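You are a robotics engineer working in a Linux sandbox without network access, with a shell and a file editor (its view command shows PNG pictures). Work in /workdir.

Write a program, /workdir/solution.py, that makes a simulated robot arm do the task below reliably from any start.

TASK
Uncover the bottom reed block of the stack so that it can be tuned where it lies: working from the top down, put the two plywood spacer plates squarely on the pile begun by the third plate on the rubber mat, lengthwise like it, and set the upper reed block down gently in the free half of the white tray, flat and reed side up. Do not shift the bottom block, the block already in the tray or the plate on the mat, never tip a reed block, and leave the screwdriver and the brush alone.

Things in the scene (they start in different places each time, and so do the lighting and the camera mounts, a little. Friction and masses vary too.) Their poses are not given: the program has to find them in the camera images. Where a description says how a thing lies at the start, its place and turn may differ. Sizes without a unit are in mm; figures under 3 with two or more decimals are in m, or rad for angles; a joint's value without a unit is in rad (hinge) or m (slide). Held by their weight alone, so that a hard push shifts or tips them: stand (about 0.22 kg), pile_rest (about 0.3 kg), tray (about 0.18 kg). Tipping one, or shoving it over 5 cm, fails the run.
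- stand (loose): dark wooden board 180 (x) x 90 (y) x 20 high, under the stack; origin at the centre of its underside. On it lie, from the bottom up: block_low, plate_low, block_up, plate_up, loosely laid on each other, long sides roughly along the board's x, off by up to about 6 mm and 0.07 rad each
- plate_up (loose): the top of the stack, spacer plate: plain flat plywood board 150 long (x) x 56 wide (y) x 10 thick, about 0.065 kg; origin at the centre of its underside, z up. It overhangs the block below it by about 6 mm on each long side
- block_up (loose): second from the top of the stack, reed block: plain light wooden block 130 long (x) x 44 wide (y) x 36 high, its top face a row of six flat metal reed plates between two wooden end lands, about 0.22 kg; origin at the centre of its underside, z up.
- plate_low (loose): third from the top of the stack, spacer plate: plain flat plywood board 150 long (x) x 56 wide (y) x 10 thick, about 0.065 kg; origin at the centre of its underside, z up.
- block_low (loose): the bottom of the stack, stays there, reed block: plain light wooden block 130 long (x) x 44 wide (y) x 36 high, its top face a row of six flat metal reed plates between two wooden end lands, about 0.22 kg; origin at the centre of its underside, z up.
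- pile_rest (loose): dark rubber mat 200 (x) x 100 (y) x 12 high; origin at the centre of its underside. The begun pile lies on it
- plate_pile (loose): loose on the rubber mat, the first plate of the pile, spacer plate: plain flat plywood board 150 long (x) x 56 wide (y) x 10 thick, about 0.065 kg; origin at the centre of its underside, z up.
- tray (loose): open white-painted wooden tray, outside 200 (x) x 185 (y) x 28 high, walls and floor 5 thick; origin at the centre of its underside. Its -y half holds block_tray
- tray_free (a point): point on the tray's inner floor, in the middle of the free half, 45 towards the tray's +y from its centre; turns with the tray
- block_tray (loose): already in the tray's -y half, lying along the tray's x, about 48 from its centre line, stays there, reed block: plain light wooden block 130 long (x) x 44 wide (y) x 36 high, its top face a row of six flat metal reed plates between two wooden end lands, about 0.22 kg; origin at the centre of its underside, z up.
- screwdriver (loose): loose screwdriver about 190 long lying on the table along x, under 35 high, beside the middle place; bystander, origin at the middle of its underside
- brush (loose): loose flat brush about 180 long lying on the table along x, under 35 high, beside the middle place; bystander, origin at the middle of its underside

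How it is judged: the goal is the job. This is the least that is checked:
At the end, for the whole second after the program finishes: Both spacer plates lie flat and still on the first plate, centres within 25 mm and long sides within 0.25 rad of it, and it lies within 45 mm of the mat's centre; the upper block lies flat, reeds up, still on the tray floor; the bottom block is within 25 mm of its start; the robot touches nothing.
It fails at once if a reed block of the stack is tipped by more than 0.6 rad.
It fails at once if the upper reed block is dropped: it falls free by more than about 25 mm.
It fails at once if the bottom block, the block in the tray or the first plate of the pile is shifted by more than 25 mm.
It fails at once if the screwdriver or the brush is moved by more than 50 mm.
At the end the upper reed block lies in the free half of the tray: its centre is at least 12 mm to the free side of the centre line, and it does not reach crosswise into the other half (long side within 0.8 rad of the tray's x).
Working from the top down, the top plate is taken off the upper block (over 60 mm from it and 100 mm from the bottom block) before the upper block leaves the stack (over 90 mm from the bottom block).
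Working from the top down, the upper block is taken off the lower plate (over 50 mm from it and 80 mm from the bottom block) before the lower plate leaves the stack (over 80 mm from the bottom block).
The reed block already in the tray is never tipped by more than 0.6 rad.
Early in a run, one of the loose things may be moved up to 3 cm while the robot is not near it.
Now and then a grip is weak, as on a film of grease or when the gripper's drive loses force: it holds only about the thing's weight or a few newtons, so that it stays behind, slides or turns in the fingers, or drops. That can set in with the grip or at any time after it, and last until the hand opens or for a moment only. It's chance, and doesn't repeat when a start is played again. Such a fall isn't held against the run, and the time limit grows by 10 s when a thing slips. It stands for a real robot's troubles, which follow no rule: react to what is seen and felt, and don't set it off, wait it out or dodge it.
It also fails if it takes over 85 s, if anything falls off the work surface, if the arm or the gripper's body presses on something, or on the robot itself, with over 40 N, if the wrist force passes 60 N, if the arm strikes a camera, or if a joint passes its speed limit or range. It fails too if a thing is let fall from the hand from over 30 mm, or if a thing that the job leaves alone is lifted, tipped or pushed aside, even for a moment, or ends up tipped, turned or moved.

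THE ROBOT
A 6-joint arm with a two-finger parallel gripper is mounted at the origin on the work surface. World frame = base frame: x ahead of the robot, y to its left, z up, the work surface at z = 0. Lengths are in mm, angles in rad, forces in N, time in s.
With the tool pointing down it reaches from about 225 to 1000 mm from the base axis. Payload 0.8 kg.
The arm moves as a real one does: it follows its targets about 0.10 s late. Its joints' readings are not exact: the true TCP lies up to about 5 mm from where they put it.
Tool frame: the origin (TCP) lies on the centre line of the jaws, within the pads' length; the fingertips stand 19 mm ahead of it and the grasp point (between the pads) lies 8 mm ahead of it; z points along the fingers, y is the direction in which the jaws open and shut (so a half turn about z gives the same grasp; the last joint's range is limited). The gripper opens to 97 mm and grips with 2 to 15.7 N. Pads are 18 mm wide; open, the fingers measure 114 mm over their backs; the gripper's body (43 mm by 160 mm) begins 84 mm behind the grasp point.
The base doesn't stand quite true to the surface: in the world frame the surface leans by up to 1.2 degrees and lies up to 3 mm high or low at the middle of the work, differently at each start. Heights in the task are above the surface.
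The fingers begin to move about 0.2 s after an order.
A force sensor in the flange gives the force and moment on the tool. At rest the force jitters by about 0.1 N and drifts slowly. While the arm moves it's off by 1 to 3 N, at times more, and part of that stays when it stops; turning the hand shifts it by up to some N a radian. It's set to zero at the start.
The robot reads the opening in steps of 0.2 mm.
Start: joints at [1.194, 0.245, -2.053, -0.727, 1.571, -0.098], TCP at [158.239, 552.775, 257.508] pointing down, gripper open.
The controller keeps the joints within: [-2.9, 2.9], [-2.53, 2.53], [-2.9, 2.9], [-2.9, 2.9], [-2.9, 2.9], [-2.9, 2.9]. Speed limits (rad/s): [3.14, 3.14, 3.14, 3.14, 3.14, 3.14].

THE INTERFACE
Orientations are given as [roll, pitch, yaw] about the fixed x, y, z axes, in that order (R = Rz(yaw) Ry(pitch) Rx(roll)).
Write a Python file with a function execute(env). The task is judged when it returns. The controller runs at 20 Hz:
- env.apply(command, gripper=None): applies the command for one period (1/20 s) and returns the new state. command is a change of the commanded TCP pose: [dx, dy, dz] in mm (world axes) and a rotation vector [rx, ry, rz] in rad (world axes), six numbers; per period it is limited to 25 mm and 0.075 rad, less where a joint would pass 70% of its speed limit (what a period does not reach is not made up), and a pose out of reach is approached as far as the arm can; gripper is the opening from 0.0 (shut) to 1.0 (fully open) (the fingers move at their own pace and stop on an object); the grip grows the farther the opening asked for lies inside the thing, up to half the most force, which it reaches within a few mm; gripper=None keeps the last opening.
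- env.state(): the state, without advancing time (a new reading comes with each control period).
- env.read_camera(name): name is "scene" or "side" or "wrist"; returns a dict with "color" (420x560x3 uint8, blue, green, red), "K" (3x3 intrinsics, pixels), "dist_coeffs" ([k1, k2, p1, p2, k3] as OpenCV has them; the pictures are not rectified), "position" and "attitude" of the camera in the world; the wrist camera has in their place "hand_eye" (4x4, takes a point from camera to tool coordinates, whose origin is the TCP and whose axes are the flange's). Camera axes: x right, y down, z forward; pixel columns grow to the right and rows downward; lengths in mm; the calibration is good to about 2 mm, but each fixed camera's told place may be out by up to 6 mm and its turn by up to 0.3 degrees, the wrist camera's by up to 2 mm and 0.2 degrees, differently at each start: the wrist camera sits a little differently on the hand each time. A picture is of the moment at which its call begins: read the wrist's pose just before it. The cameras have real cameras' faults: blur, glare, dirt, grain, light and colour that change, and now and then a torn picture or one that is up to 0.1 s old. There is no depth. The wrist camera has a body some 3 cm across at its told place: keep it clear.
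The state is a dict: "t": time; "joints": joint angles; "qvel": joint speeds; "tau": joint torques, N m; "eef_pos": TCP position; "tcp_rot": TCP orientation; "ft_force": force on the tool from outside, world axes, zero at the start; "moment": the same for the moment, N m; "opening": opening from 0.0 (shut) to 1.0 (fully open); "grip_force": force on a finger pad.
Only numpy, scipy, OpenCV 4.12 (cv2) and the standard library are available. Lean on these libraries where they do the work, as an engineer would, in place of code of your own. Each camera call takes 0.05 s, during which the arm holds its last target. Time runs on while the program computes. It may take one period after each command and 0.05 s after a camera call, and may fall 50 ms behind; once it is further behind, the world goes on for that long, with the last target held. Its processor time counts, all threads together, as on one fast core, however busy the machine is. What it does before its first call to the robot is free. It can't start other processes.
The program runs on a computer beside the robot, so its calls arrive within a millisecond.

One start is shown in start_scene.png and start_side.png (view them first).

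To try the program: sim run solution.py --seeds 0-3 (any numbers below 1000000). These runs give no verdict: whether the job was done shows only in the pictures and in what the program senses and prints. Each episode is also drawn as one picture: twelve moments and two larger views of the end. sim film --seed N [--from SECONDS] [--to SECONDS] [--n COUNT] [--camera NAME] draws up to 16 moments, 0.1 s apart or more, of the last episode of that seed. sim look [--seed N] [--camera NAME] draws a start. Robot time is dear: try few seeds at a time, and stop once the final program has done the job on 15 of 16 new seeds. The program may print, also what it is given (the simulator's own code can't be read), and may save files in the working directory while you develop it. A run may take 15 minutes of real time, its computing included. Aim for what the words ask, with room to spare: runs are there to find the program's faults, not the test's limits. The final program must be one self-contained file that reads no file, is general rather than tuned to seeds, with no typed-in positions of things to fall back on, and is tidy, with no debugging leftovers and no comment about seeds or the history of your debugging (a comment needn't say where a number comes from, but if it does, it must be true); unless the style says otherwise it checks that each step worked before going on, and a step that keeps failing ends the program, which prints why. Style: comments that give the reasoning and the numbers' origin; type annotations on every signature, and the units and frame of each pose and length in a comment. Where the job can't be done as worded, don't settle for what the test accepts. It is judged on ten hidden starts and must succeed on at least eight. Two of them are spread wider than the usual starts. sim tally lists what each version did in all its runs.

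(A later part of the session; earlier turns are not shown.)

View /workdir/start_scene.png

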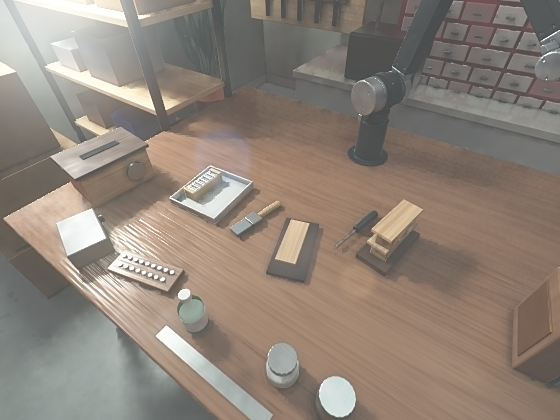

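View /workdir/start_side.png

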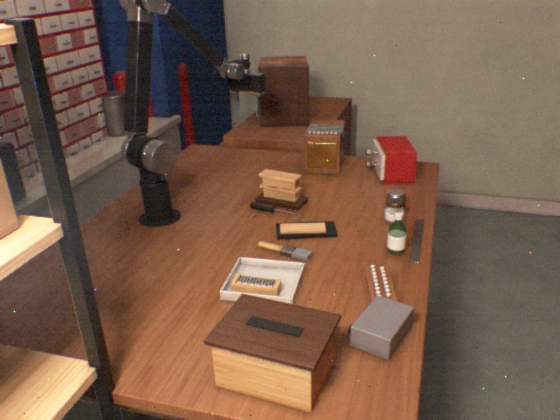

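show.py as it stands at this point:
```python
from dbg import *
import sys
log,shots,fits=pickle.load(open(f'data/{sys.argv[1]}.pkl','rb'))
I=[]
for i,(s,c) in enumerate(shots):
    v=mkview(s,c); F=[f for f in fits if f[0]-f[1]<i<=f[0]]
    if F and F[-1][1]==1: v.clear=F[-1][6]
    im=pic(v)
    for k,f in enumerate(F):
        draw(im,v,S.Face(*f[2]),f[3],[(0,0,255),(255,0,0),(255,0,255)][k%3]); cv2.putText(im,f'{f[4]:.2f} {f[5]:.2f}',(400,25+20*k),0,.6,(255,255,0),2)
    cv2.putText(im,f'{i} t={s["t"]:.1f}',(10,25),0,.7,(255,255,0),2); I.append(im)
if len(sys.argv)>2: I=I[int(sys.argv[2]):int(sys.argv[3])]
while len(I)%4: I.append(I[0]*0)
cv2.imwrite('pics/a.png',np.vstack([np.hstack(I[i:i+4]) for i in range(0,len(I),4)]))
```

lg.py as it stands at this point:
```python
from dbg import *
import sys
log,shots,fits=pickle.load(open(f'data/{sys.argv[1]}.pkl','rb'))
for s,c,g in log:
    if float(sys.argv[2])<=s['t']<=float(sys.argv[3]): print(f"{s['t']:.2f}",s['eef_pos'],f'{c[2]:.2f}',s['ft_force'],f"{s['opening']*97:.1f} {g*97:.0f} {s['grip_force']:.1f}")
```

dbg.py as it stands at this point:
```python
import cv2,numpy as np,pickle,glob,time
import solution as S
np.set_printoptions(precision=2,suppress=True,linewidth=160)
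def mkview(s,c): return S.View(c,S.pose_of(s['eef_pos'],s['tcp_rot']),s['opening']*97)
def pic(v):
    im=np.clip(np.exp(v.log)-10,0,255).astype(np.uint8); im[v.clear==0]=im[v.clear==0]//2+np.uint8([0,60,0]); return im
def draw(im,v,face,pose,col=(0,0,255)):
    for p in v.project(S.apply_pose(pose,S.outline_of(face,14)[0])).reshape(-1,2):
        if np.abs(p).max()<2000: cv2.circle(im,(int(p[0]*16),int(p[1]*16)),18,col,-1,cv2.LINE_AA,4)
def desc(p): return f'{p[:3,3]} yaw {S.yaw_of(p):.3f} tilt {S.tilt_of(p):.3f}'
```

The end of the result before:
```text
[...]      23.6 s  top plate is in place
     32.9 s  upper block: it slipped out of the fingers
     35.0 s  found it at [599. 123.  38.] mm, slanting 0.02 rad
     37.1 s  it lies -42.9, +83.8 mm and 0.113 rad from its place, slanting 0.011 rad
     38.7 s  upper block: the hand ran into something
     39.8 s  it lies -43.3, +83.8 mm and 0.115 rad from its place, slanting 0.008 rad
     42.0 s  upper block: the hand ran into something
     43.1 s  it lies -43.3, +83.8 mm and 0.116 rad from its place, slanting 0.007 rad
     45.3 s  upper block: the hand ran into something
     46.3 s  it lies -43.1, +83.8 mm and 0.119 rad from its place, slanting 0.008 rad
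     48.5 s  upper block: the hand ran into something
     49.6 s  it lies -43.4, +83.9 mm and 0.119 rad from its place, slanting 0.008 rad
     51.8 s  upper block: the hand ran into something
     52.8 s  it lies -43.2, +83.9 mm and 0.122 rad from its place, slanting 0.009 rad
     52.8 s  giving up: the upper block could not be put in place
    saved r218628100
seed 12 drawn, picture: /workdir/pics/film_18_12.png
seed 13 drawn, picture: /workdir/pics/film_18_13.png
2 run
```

```bash
cd /workdir; python3 show.py r218628100 9 17; cp pics/a.png pics/b.png;  python3 show.py r218591557 6 18; python3 lg.py r218591557 23.2 24.2;  python3 lg.py r218591557 26.5 29.6 | awk 'NR%2'; python3 lg.py r218583276 55.5 58 | awk 'NR%2'
```

View /workdir/pics/a.png

View /workdir/pics/b.png

```text
23.29 [569.21 116.99  83.13] -1.59 [2.93 1.97 0.07] 97.1 20 0.0
23.34 [569.49 117.02  83.27] -4.52 [3.27 0.96 0.71] 97.1 20 0.0
23.39 [570.04 117.08  81.88] -6.76 [2.01 2.56 1.09] 97.1 20 0.0
23.44 [570.25 116.11  77.04] -7.98 [2.19 3.29 1.58] 97.1 20 0.0
23.49 [571.04 113.81  69.43] -7.98 [2.39 3.12 0.5 ] 93.8 20 0.0
23.54 [573.04 110.96  60.97] -6.76 [3.24 2.05 1.09] 87.9 20 0.0
23.59 [575.4  108.08  52.77] -4.52 [3.71 2.53 0.64] 81.0 20 0.0
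23.64 [581.18 103.6   49.91] -1.59 [-9.88 -2.07 48.41] 73.7 20 23.9
23.69 [582.04 103.85  45.55] 9.03 [6.29 3.01 1.53] 66.2 20 0.0
23.74 [580.75 103.83  44.17] 0.00 [3.73 2.53 0.77] 58.9 67 0.0
23.79 [580.59 103.9   45.21] 0.00 [3.98 2.96 0.27] 51.4 67 0.0
23.84 [580.75 103.99  46.58] 0.00 [ 2.71  2.33 -0.17] 43.9 67 0.0
23.89 [580.9  104.07  47.51] 0.00 [3.02 2.4  0.07] 36.6 67 0.0
23.94 [580.99 104.13  48.12] 0.00 [ 2.99  2.88 -0.09] 39.7 67 0.0
23.99 [581.08 104.18  48.61] 0.00 [2.74 2.5  0.07] 45.7 67 0.0
24.04 [581.17 104.23  49.04] 0.00 [ 2.46  1.86 -0.03] 52.8 67 0.0
24.09 [581.28 104.27  49.45] 0.00 [ 3.09  2.14 -0.14] 59.9 67 0.0
24.14 [581.36 104.3   49.79] 0.00 [ 2.71  2.15 -0.27] 64.5 67 0.0
24.19 [581.43 104.32  50.08] 0.00 [ 2.94  2.33 -0.82] 66.2 67 0.0
26.54 [585.14 100.79  42.2 ] 0.00 [3.27 3.6  1.34] 76.0 76 0.6
26.64 [585.16 100.77  42.18] -0.57 [3.18 3.92 1.45] 76.0 76 0.7
26.74 [585.32 100.76  41.29] -2.43 [3.1  3.62 1.7 ] 76.0 76 0.6
26.84 [585.33 100.76  37.28] -2.86 [2.33 3.5  1.37] 76.0 76 0.7
26.94 [585.16 100.76  31.33] -1.62 [2.74 3.8  1.7 ] 76.0 76 0.8
27.04 [584.6  100.66  26.96] 0.00 [2.98 3.22 1.42] 76.0 76 0.7
27.14 [584.5  100.62  26.19] 0.00 [2.92 3.25 1.28] 76.0 0 0.6
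27.24 [584.52 100.61  26.2 ] 0.00 [2.52 3.16 0.88] 76.0 0 0.5
27.34 [584.54 100.35  26.18] 0.00 [2.91 2.36 0.4 ] 72.7 0 0.0
27.44 [584.57 100.03  26.17] 0.00 [2.62 1.89 0.27] 59.9 0 0.1
27.54 [584.6   99.99  26.19] 0.00 [2.85 2.63 0.49] 56.2 0 7.8
27.64 [584.6   99.99  26.19] 0.00 [2.8  2.56 0.32] 56.2 0 7.8
27.79 [584.59  99.99  26.18] 0.45 [2.98 2.59 0.24] 56.2 0 7.8
27.89 [584.59 100.    26.18] 2.00 [2.97 2.31 0.01] 56.2 0 7.8
27.99 [584.33  99.99  28.18] 2.60 [ 2.97  2.79 -0.92] 56.2 0 7.8
28.09 [585.   100.15  34.26] 2.00 [ 3.19  2.21 -1.68] 56.2 0 7.8
28.19 [585.82 100.25  40.12] 0.45 [2.11 2.01 0.41] 56.2 0 4.8
28.29 [586.13 100.27  42.58] 0.00 [ 3.19  2.58 -0.57] 55.8 0 7.8
28.39 [585.99 100.3   42.61] 0.00 [ 3.29  2.65 -1.18] 55.8 0 7.8
28.49 [585.95 100.33  42.59] 0.00 [ 3.01  2.6  -0.97] 55.8 0 7.8
28.64 [585.93 100.33  42.56] 0.00 [ 2.99  2.64 -0.92] 55.8 0 7.8
28.74 [585.91 100.33  42.55] 0.00 [ 3.12  2.62 -0.92] 55.8 0 7.8
28.84 [585.91 100.33  42.56] -1.00 [ 3.12  2.54 -0.9 ] 55.8 0 7.8
28.94 [585.91 100.33  42.55] -1.00 [ 3.12  2.9  -1.14] 55.8 0 7.8
29.04 [586.72 100.38  42.93] -1.00 [ 3.15  2.25 -0.98] 55.8 0 7.8
29.14 [586.58 100.38  40.51] -1.00 [ 3.66  2.13 -0.6 ] 55.8 0 7.9
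29.24 [586.04 100.34  37.02] -1.00 [ 2.85  2.49 -0.93] 55.8 0 7.8
29.34 [585.09 100.27  33.69] -1.00 [ 2.51  2.71 -0.79] 55.8 0 7.8
29.44 [584.71 100.24  31.03] -1.00 [ 2.96  2.84 -0.82] 55.8 0 7.8
29.54 [585.38 100.32  30.25] 3.41 [-2.53  1.9  14.48] 56.0 0 7.9
55.50 [521.04  98.23  92.  ] 0.00 [-2.5   4.32  0.69] 76.0 76 0.0
55.60 [521.05  98.2   91.96] 0.00 [-2.22  4.35  0.52] 76.0 76 0.0
55.70 [521.12  98.2   92.  ] 0.00 [-2.18  4.34  0.38] 76.0 76 0.0
55.80 [521.12  98.19  91.99] 0.00 [-2.02  4.06  0.56] 76.0 76 0.0
55.90 [521.12  98.19  91.98] -0.48 [-2.21  4.38  0.28] 76.0 76 0.0
56.00 [521.44  98.22  91.33] -2.13 [-2.63  3.83  0.7 ] 76.0 76 0.0
56.10 [522.    98.27  88.04] -2.78 [-1.83  3.81  1.1 ] 76.0 76 0.0
56.20 [522.4   98.3   82.65] -2.13 [-2.48  3.68  0.29] 76.0 76 0.0
56.30 [522.54  98.31  77.87] -0.48 [-2.45  4.62  0.11] 76.0 76 0.0
56.40 [522.6   98.31  76.07] 0.00 [-2.45  4.11  0.27] 76.0 76 0.0
56.50 [522.77  98.33  76.16] 0.00 [-2.44  4.23  0.5 ] 76.0 76 0.0
56.60 [522.77  98.33  76.17] 0.00 [-2.58  4.06  0.33] 76.0 76 0.0
56.70 [522.08  98.27  75.86] 0.00 [-2.56  4.16  1.18] 76.0 76 0.0
56.80 [521.38  98.21  75.54] 0.00 [-2.27  3.75  1.18] 76.0 76 0.0
56.90 [521.12  98.2   75.42] 0.00 [-2.41  3.55  0.7 ] 76.0 0 0.0
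57.00 [520.98  98.19  75.35] 0.00 [-2.16  3.91  0.76] 76.0 0 0.0
57.10 [520.9   98.18  75.32] 0.00 [-2.31  3.45  1.05] 72.7 0 0.0
57.20 [520.84  98.25  75.29] 0.00 [-2.31  3.92  0.64] 59.9 0 0.0
57.30 [520.82  98.25  75.28] 0.00 [-2.36  3.75  0.47] 56.2 0 7.8
57.40 [520.82  98.26  75.29] 0.00 [-2.12  3.98  0.74] 56.2 0 7.8
57.55 [520.82  98.26  75.29] 0.45 [-2.26  3.82  0.75] 56.2 0 1.6
57.65 [520.85  98.26  75.48] 2.00 [-2.73  3.93  0.3 ] 56.2 0 1.6
57.75 [520.22  98.21  78.18] 2.60 [-2.17  4.9  -0.29] 56.2 0 1.6
57.85 [519.93  98.19  83.71] 2.00 [-1.89  4.26  0.07] 53.5 0 0.1
57.95 [519.73  98.19  88.65] 1.39 [-2.24  3.8   0.08] 23.8 0 0.0
```

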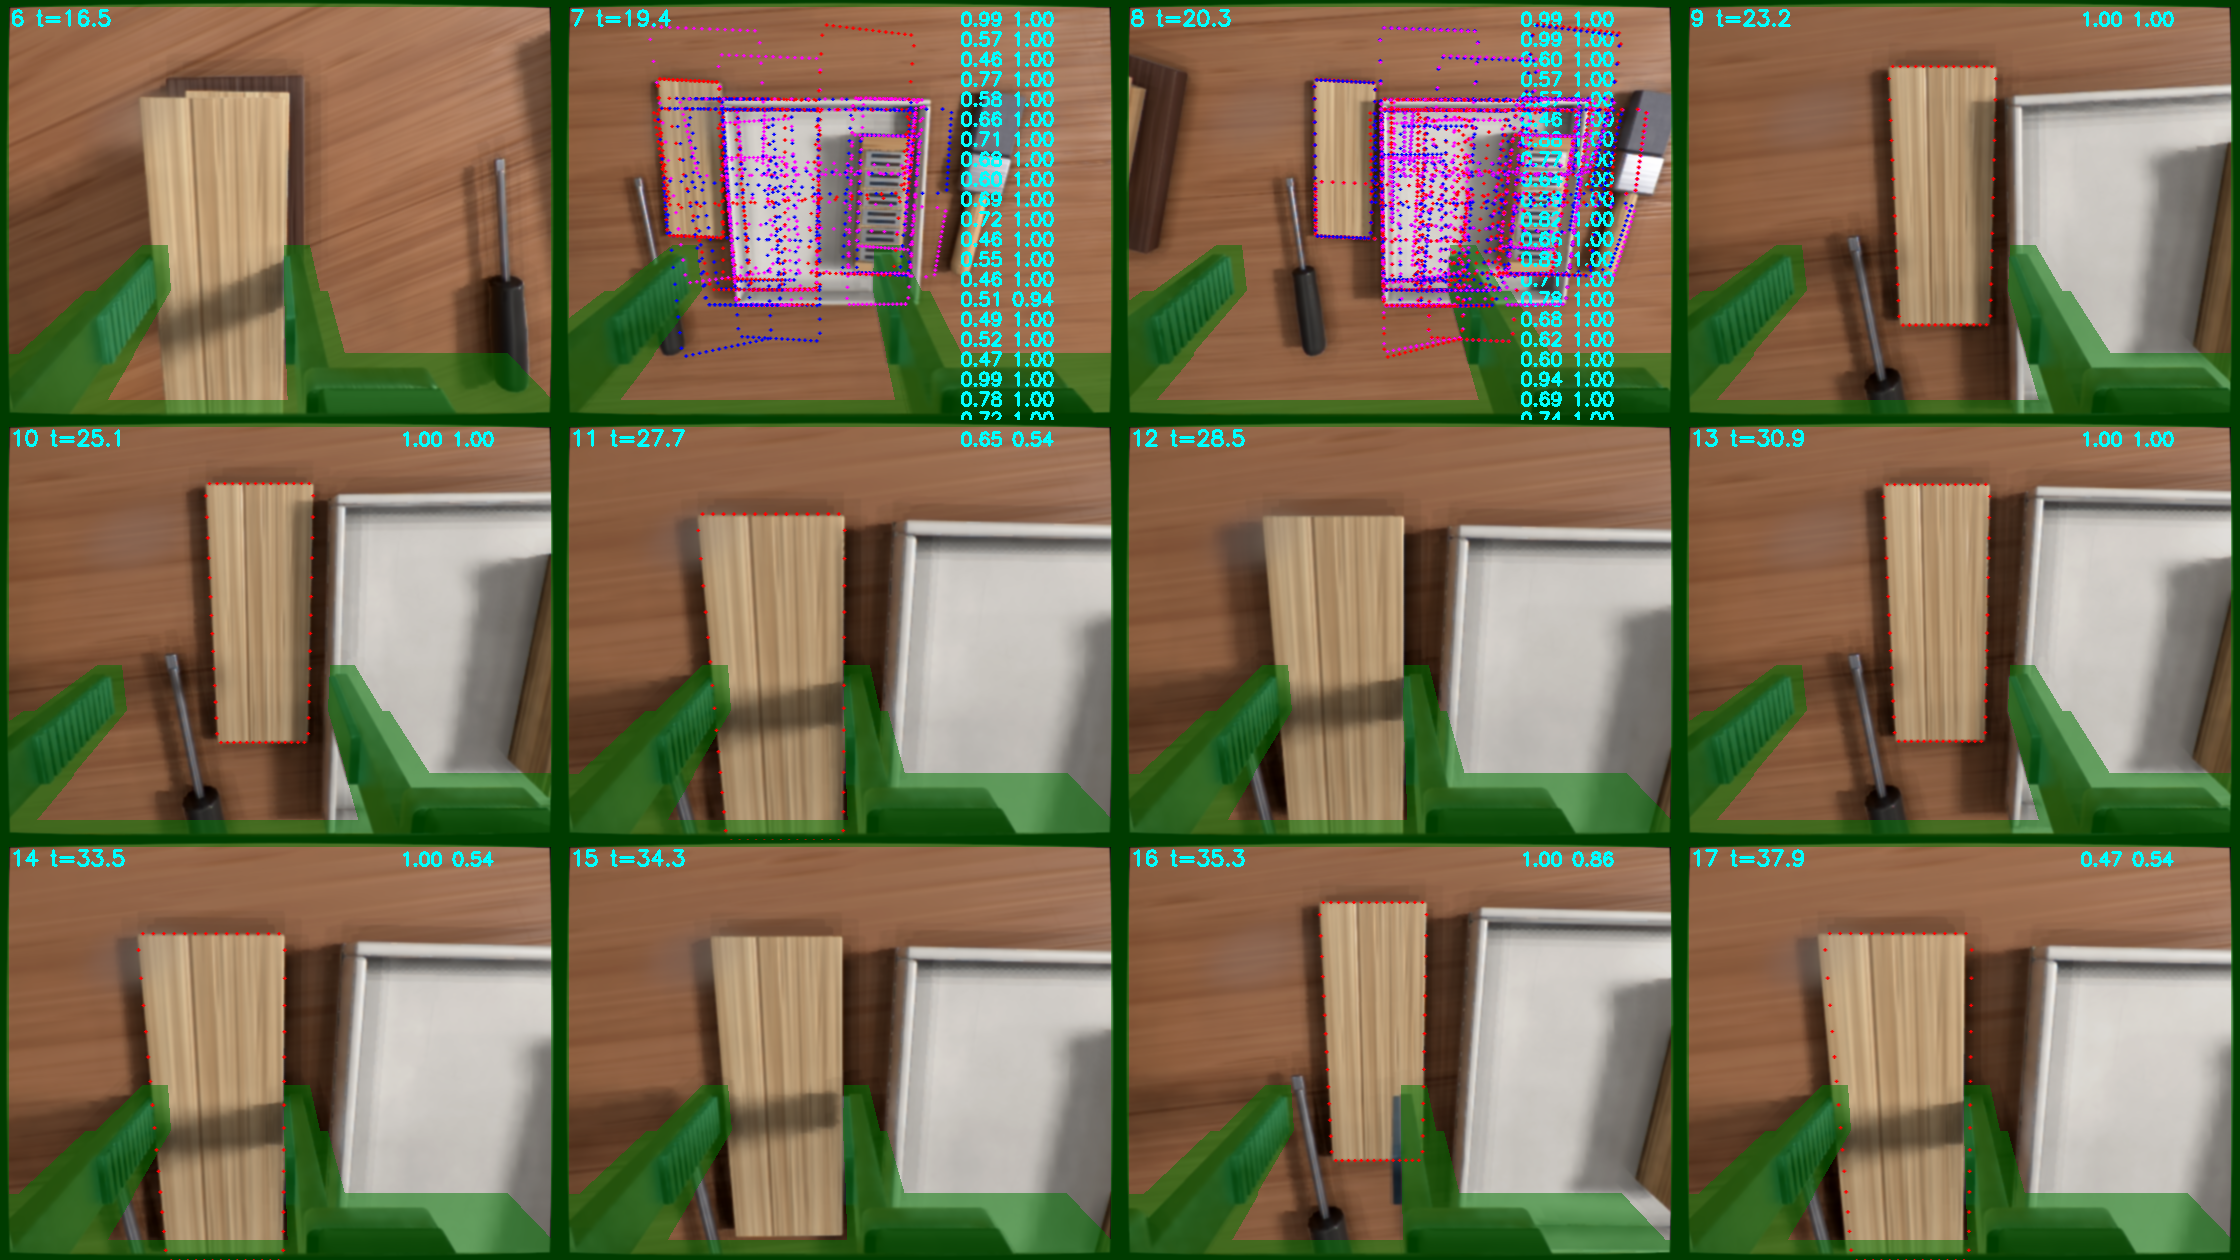

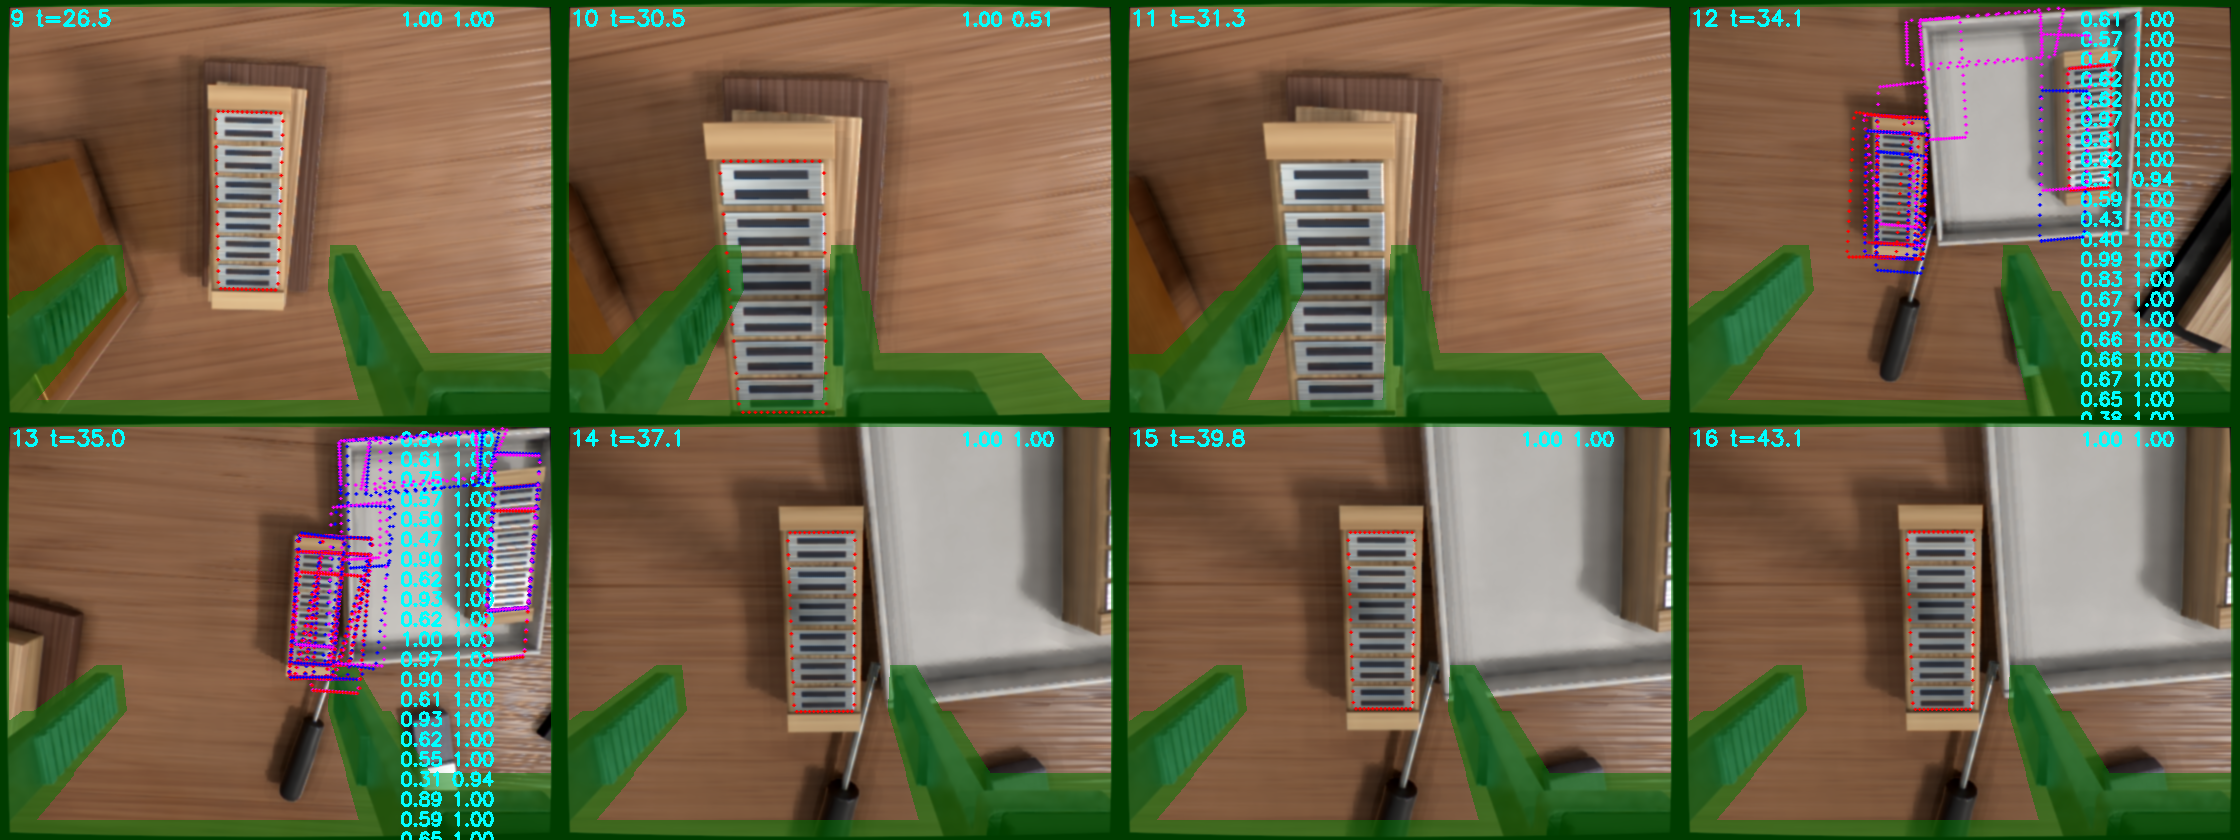

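```bash
cd /workdir; cat > ev.py <<'E'
from dbg import *
import sys,itertools
for f in (sys.argv[1:] or sorted(glob.glob('data/r*.pkl'))):
    log,shots,fits=pickle.load(open(f,'rb')); print(f)
    for k,grp in itertools.groupby(log,key=lambda r:r[2]==0):
        if not k: continue
        g=[r[0] for r in grp]; i=[j for j,s in enumerate(g) if s['grip_force']>1]
        if not i: continue
        g=g[i[0]:]; t0=g[0]['t']; out=[];last=None
        for s in g:
            key=(round(s['grip_force']),round(s['opening']*97/3))
            if key!=last: out.append(f"{s['t']-t0:.2f}:{s['grip_force']:.1f}N/{s['opening']*97:.0f}")
            last=key
        if len(out)>1 or g[0]['grip_force']<7 or g[-1]['t']-t0<3: print(f"   t0={t0:.1f} dur={g[-1]['t']-t0:.1f}",*out[:9])
E
python3 ev.py
```

```text
data/r218092228.pkl
   t0=10.7 dur=1.8 0.00:7.9N/56
data/r218107608.pkl
data/r218299874.pkl
data/r218302380.pkl
data/r218303624.pkl
   t0=37.0 dur=5.9 0.00:7.8N/56 5.80:9.4N/56 5.85:10.5N/56
data/r218304382.pkl
   t0=13.1 dur=5.6 0.00:7.8N/56 0.20:6.9N/56 0.30:6.1N/56 5.50:7.7N/56 5.55:7.1N/56
data/r218322758.pkl
data/r218583276.pkl
   t0=14.8 dur=3.1 0.00:7.8N/56 2.50:0.0N/56 2.75:0.0N/50 2.80:0.0N/43 2.85:0.0N/36 2.90:0.0N/28 2.95:0.0N/21 3.00:0.0N/14 3.05:0.0N/6
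   t0=38.7 dur=1.7 0.00:7.8N/44 0.80:0.0N/44 1.00:8.4N/44
   t0=57.2 dur=1.0 0.00:7.8N/56 0.20:2.3N/56 0.60:0.1N/54 0.65:0.0N/39 0.70:0.0N/24 0.75:0.0N/10 0.80:0.0N/3 0.85:0.0N/1
data/r218591557.pkl
   t0=15.5 dur=3.1 0.00:7.8N/56 2.45:0.0N/56 2.75:0.0N/50 2.80:0.0N/43 2.85:0.0N/36 2.90:0.0N/28 2.95:0.0N/21 3.00:0.0N/14 3.05:0.0N/6
   t0=27.5 dur=2.0 0.00:7.8N/56 0.70:4.8N/56 0.75:7.9N/56
   t0=33.3 dur=1.5 0.00:7.8N/56 0.80:0.0N/56 1.10:0.0N/43 1.15:0.0N/36 1.20:0.0N/28 1.25:0.0N/21 1.30:0.0N/14 1.35:0.0N/6 1.40:0.0N/2
   t0=52.4 dur=2.5 0.00:7.8N/44
data/r218628100.pkl
   t0=30.3 dur=2.9 0.00:7.8N/44 2.30:0.0N/44 2.55:0.0N/38 2.60:0.0N/31 2.65:0.0N/24 2.70:0.0N/17 2.75:0.0N/9 2.80:0.0N/3 2.85:0.0N/1
data/r218633291.pkl
   t0=32.4 dur=2.5 0.00:7.8N/44 0.15:7.4N/44 2.30:0.0N/44 2.50:8.4N/44
```

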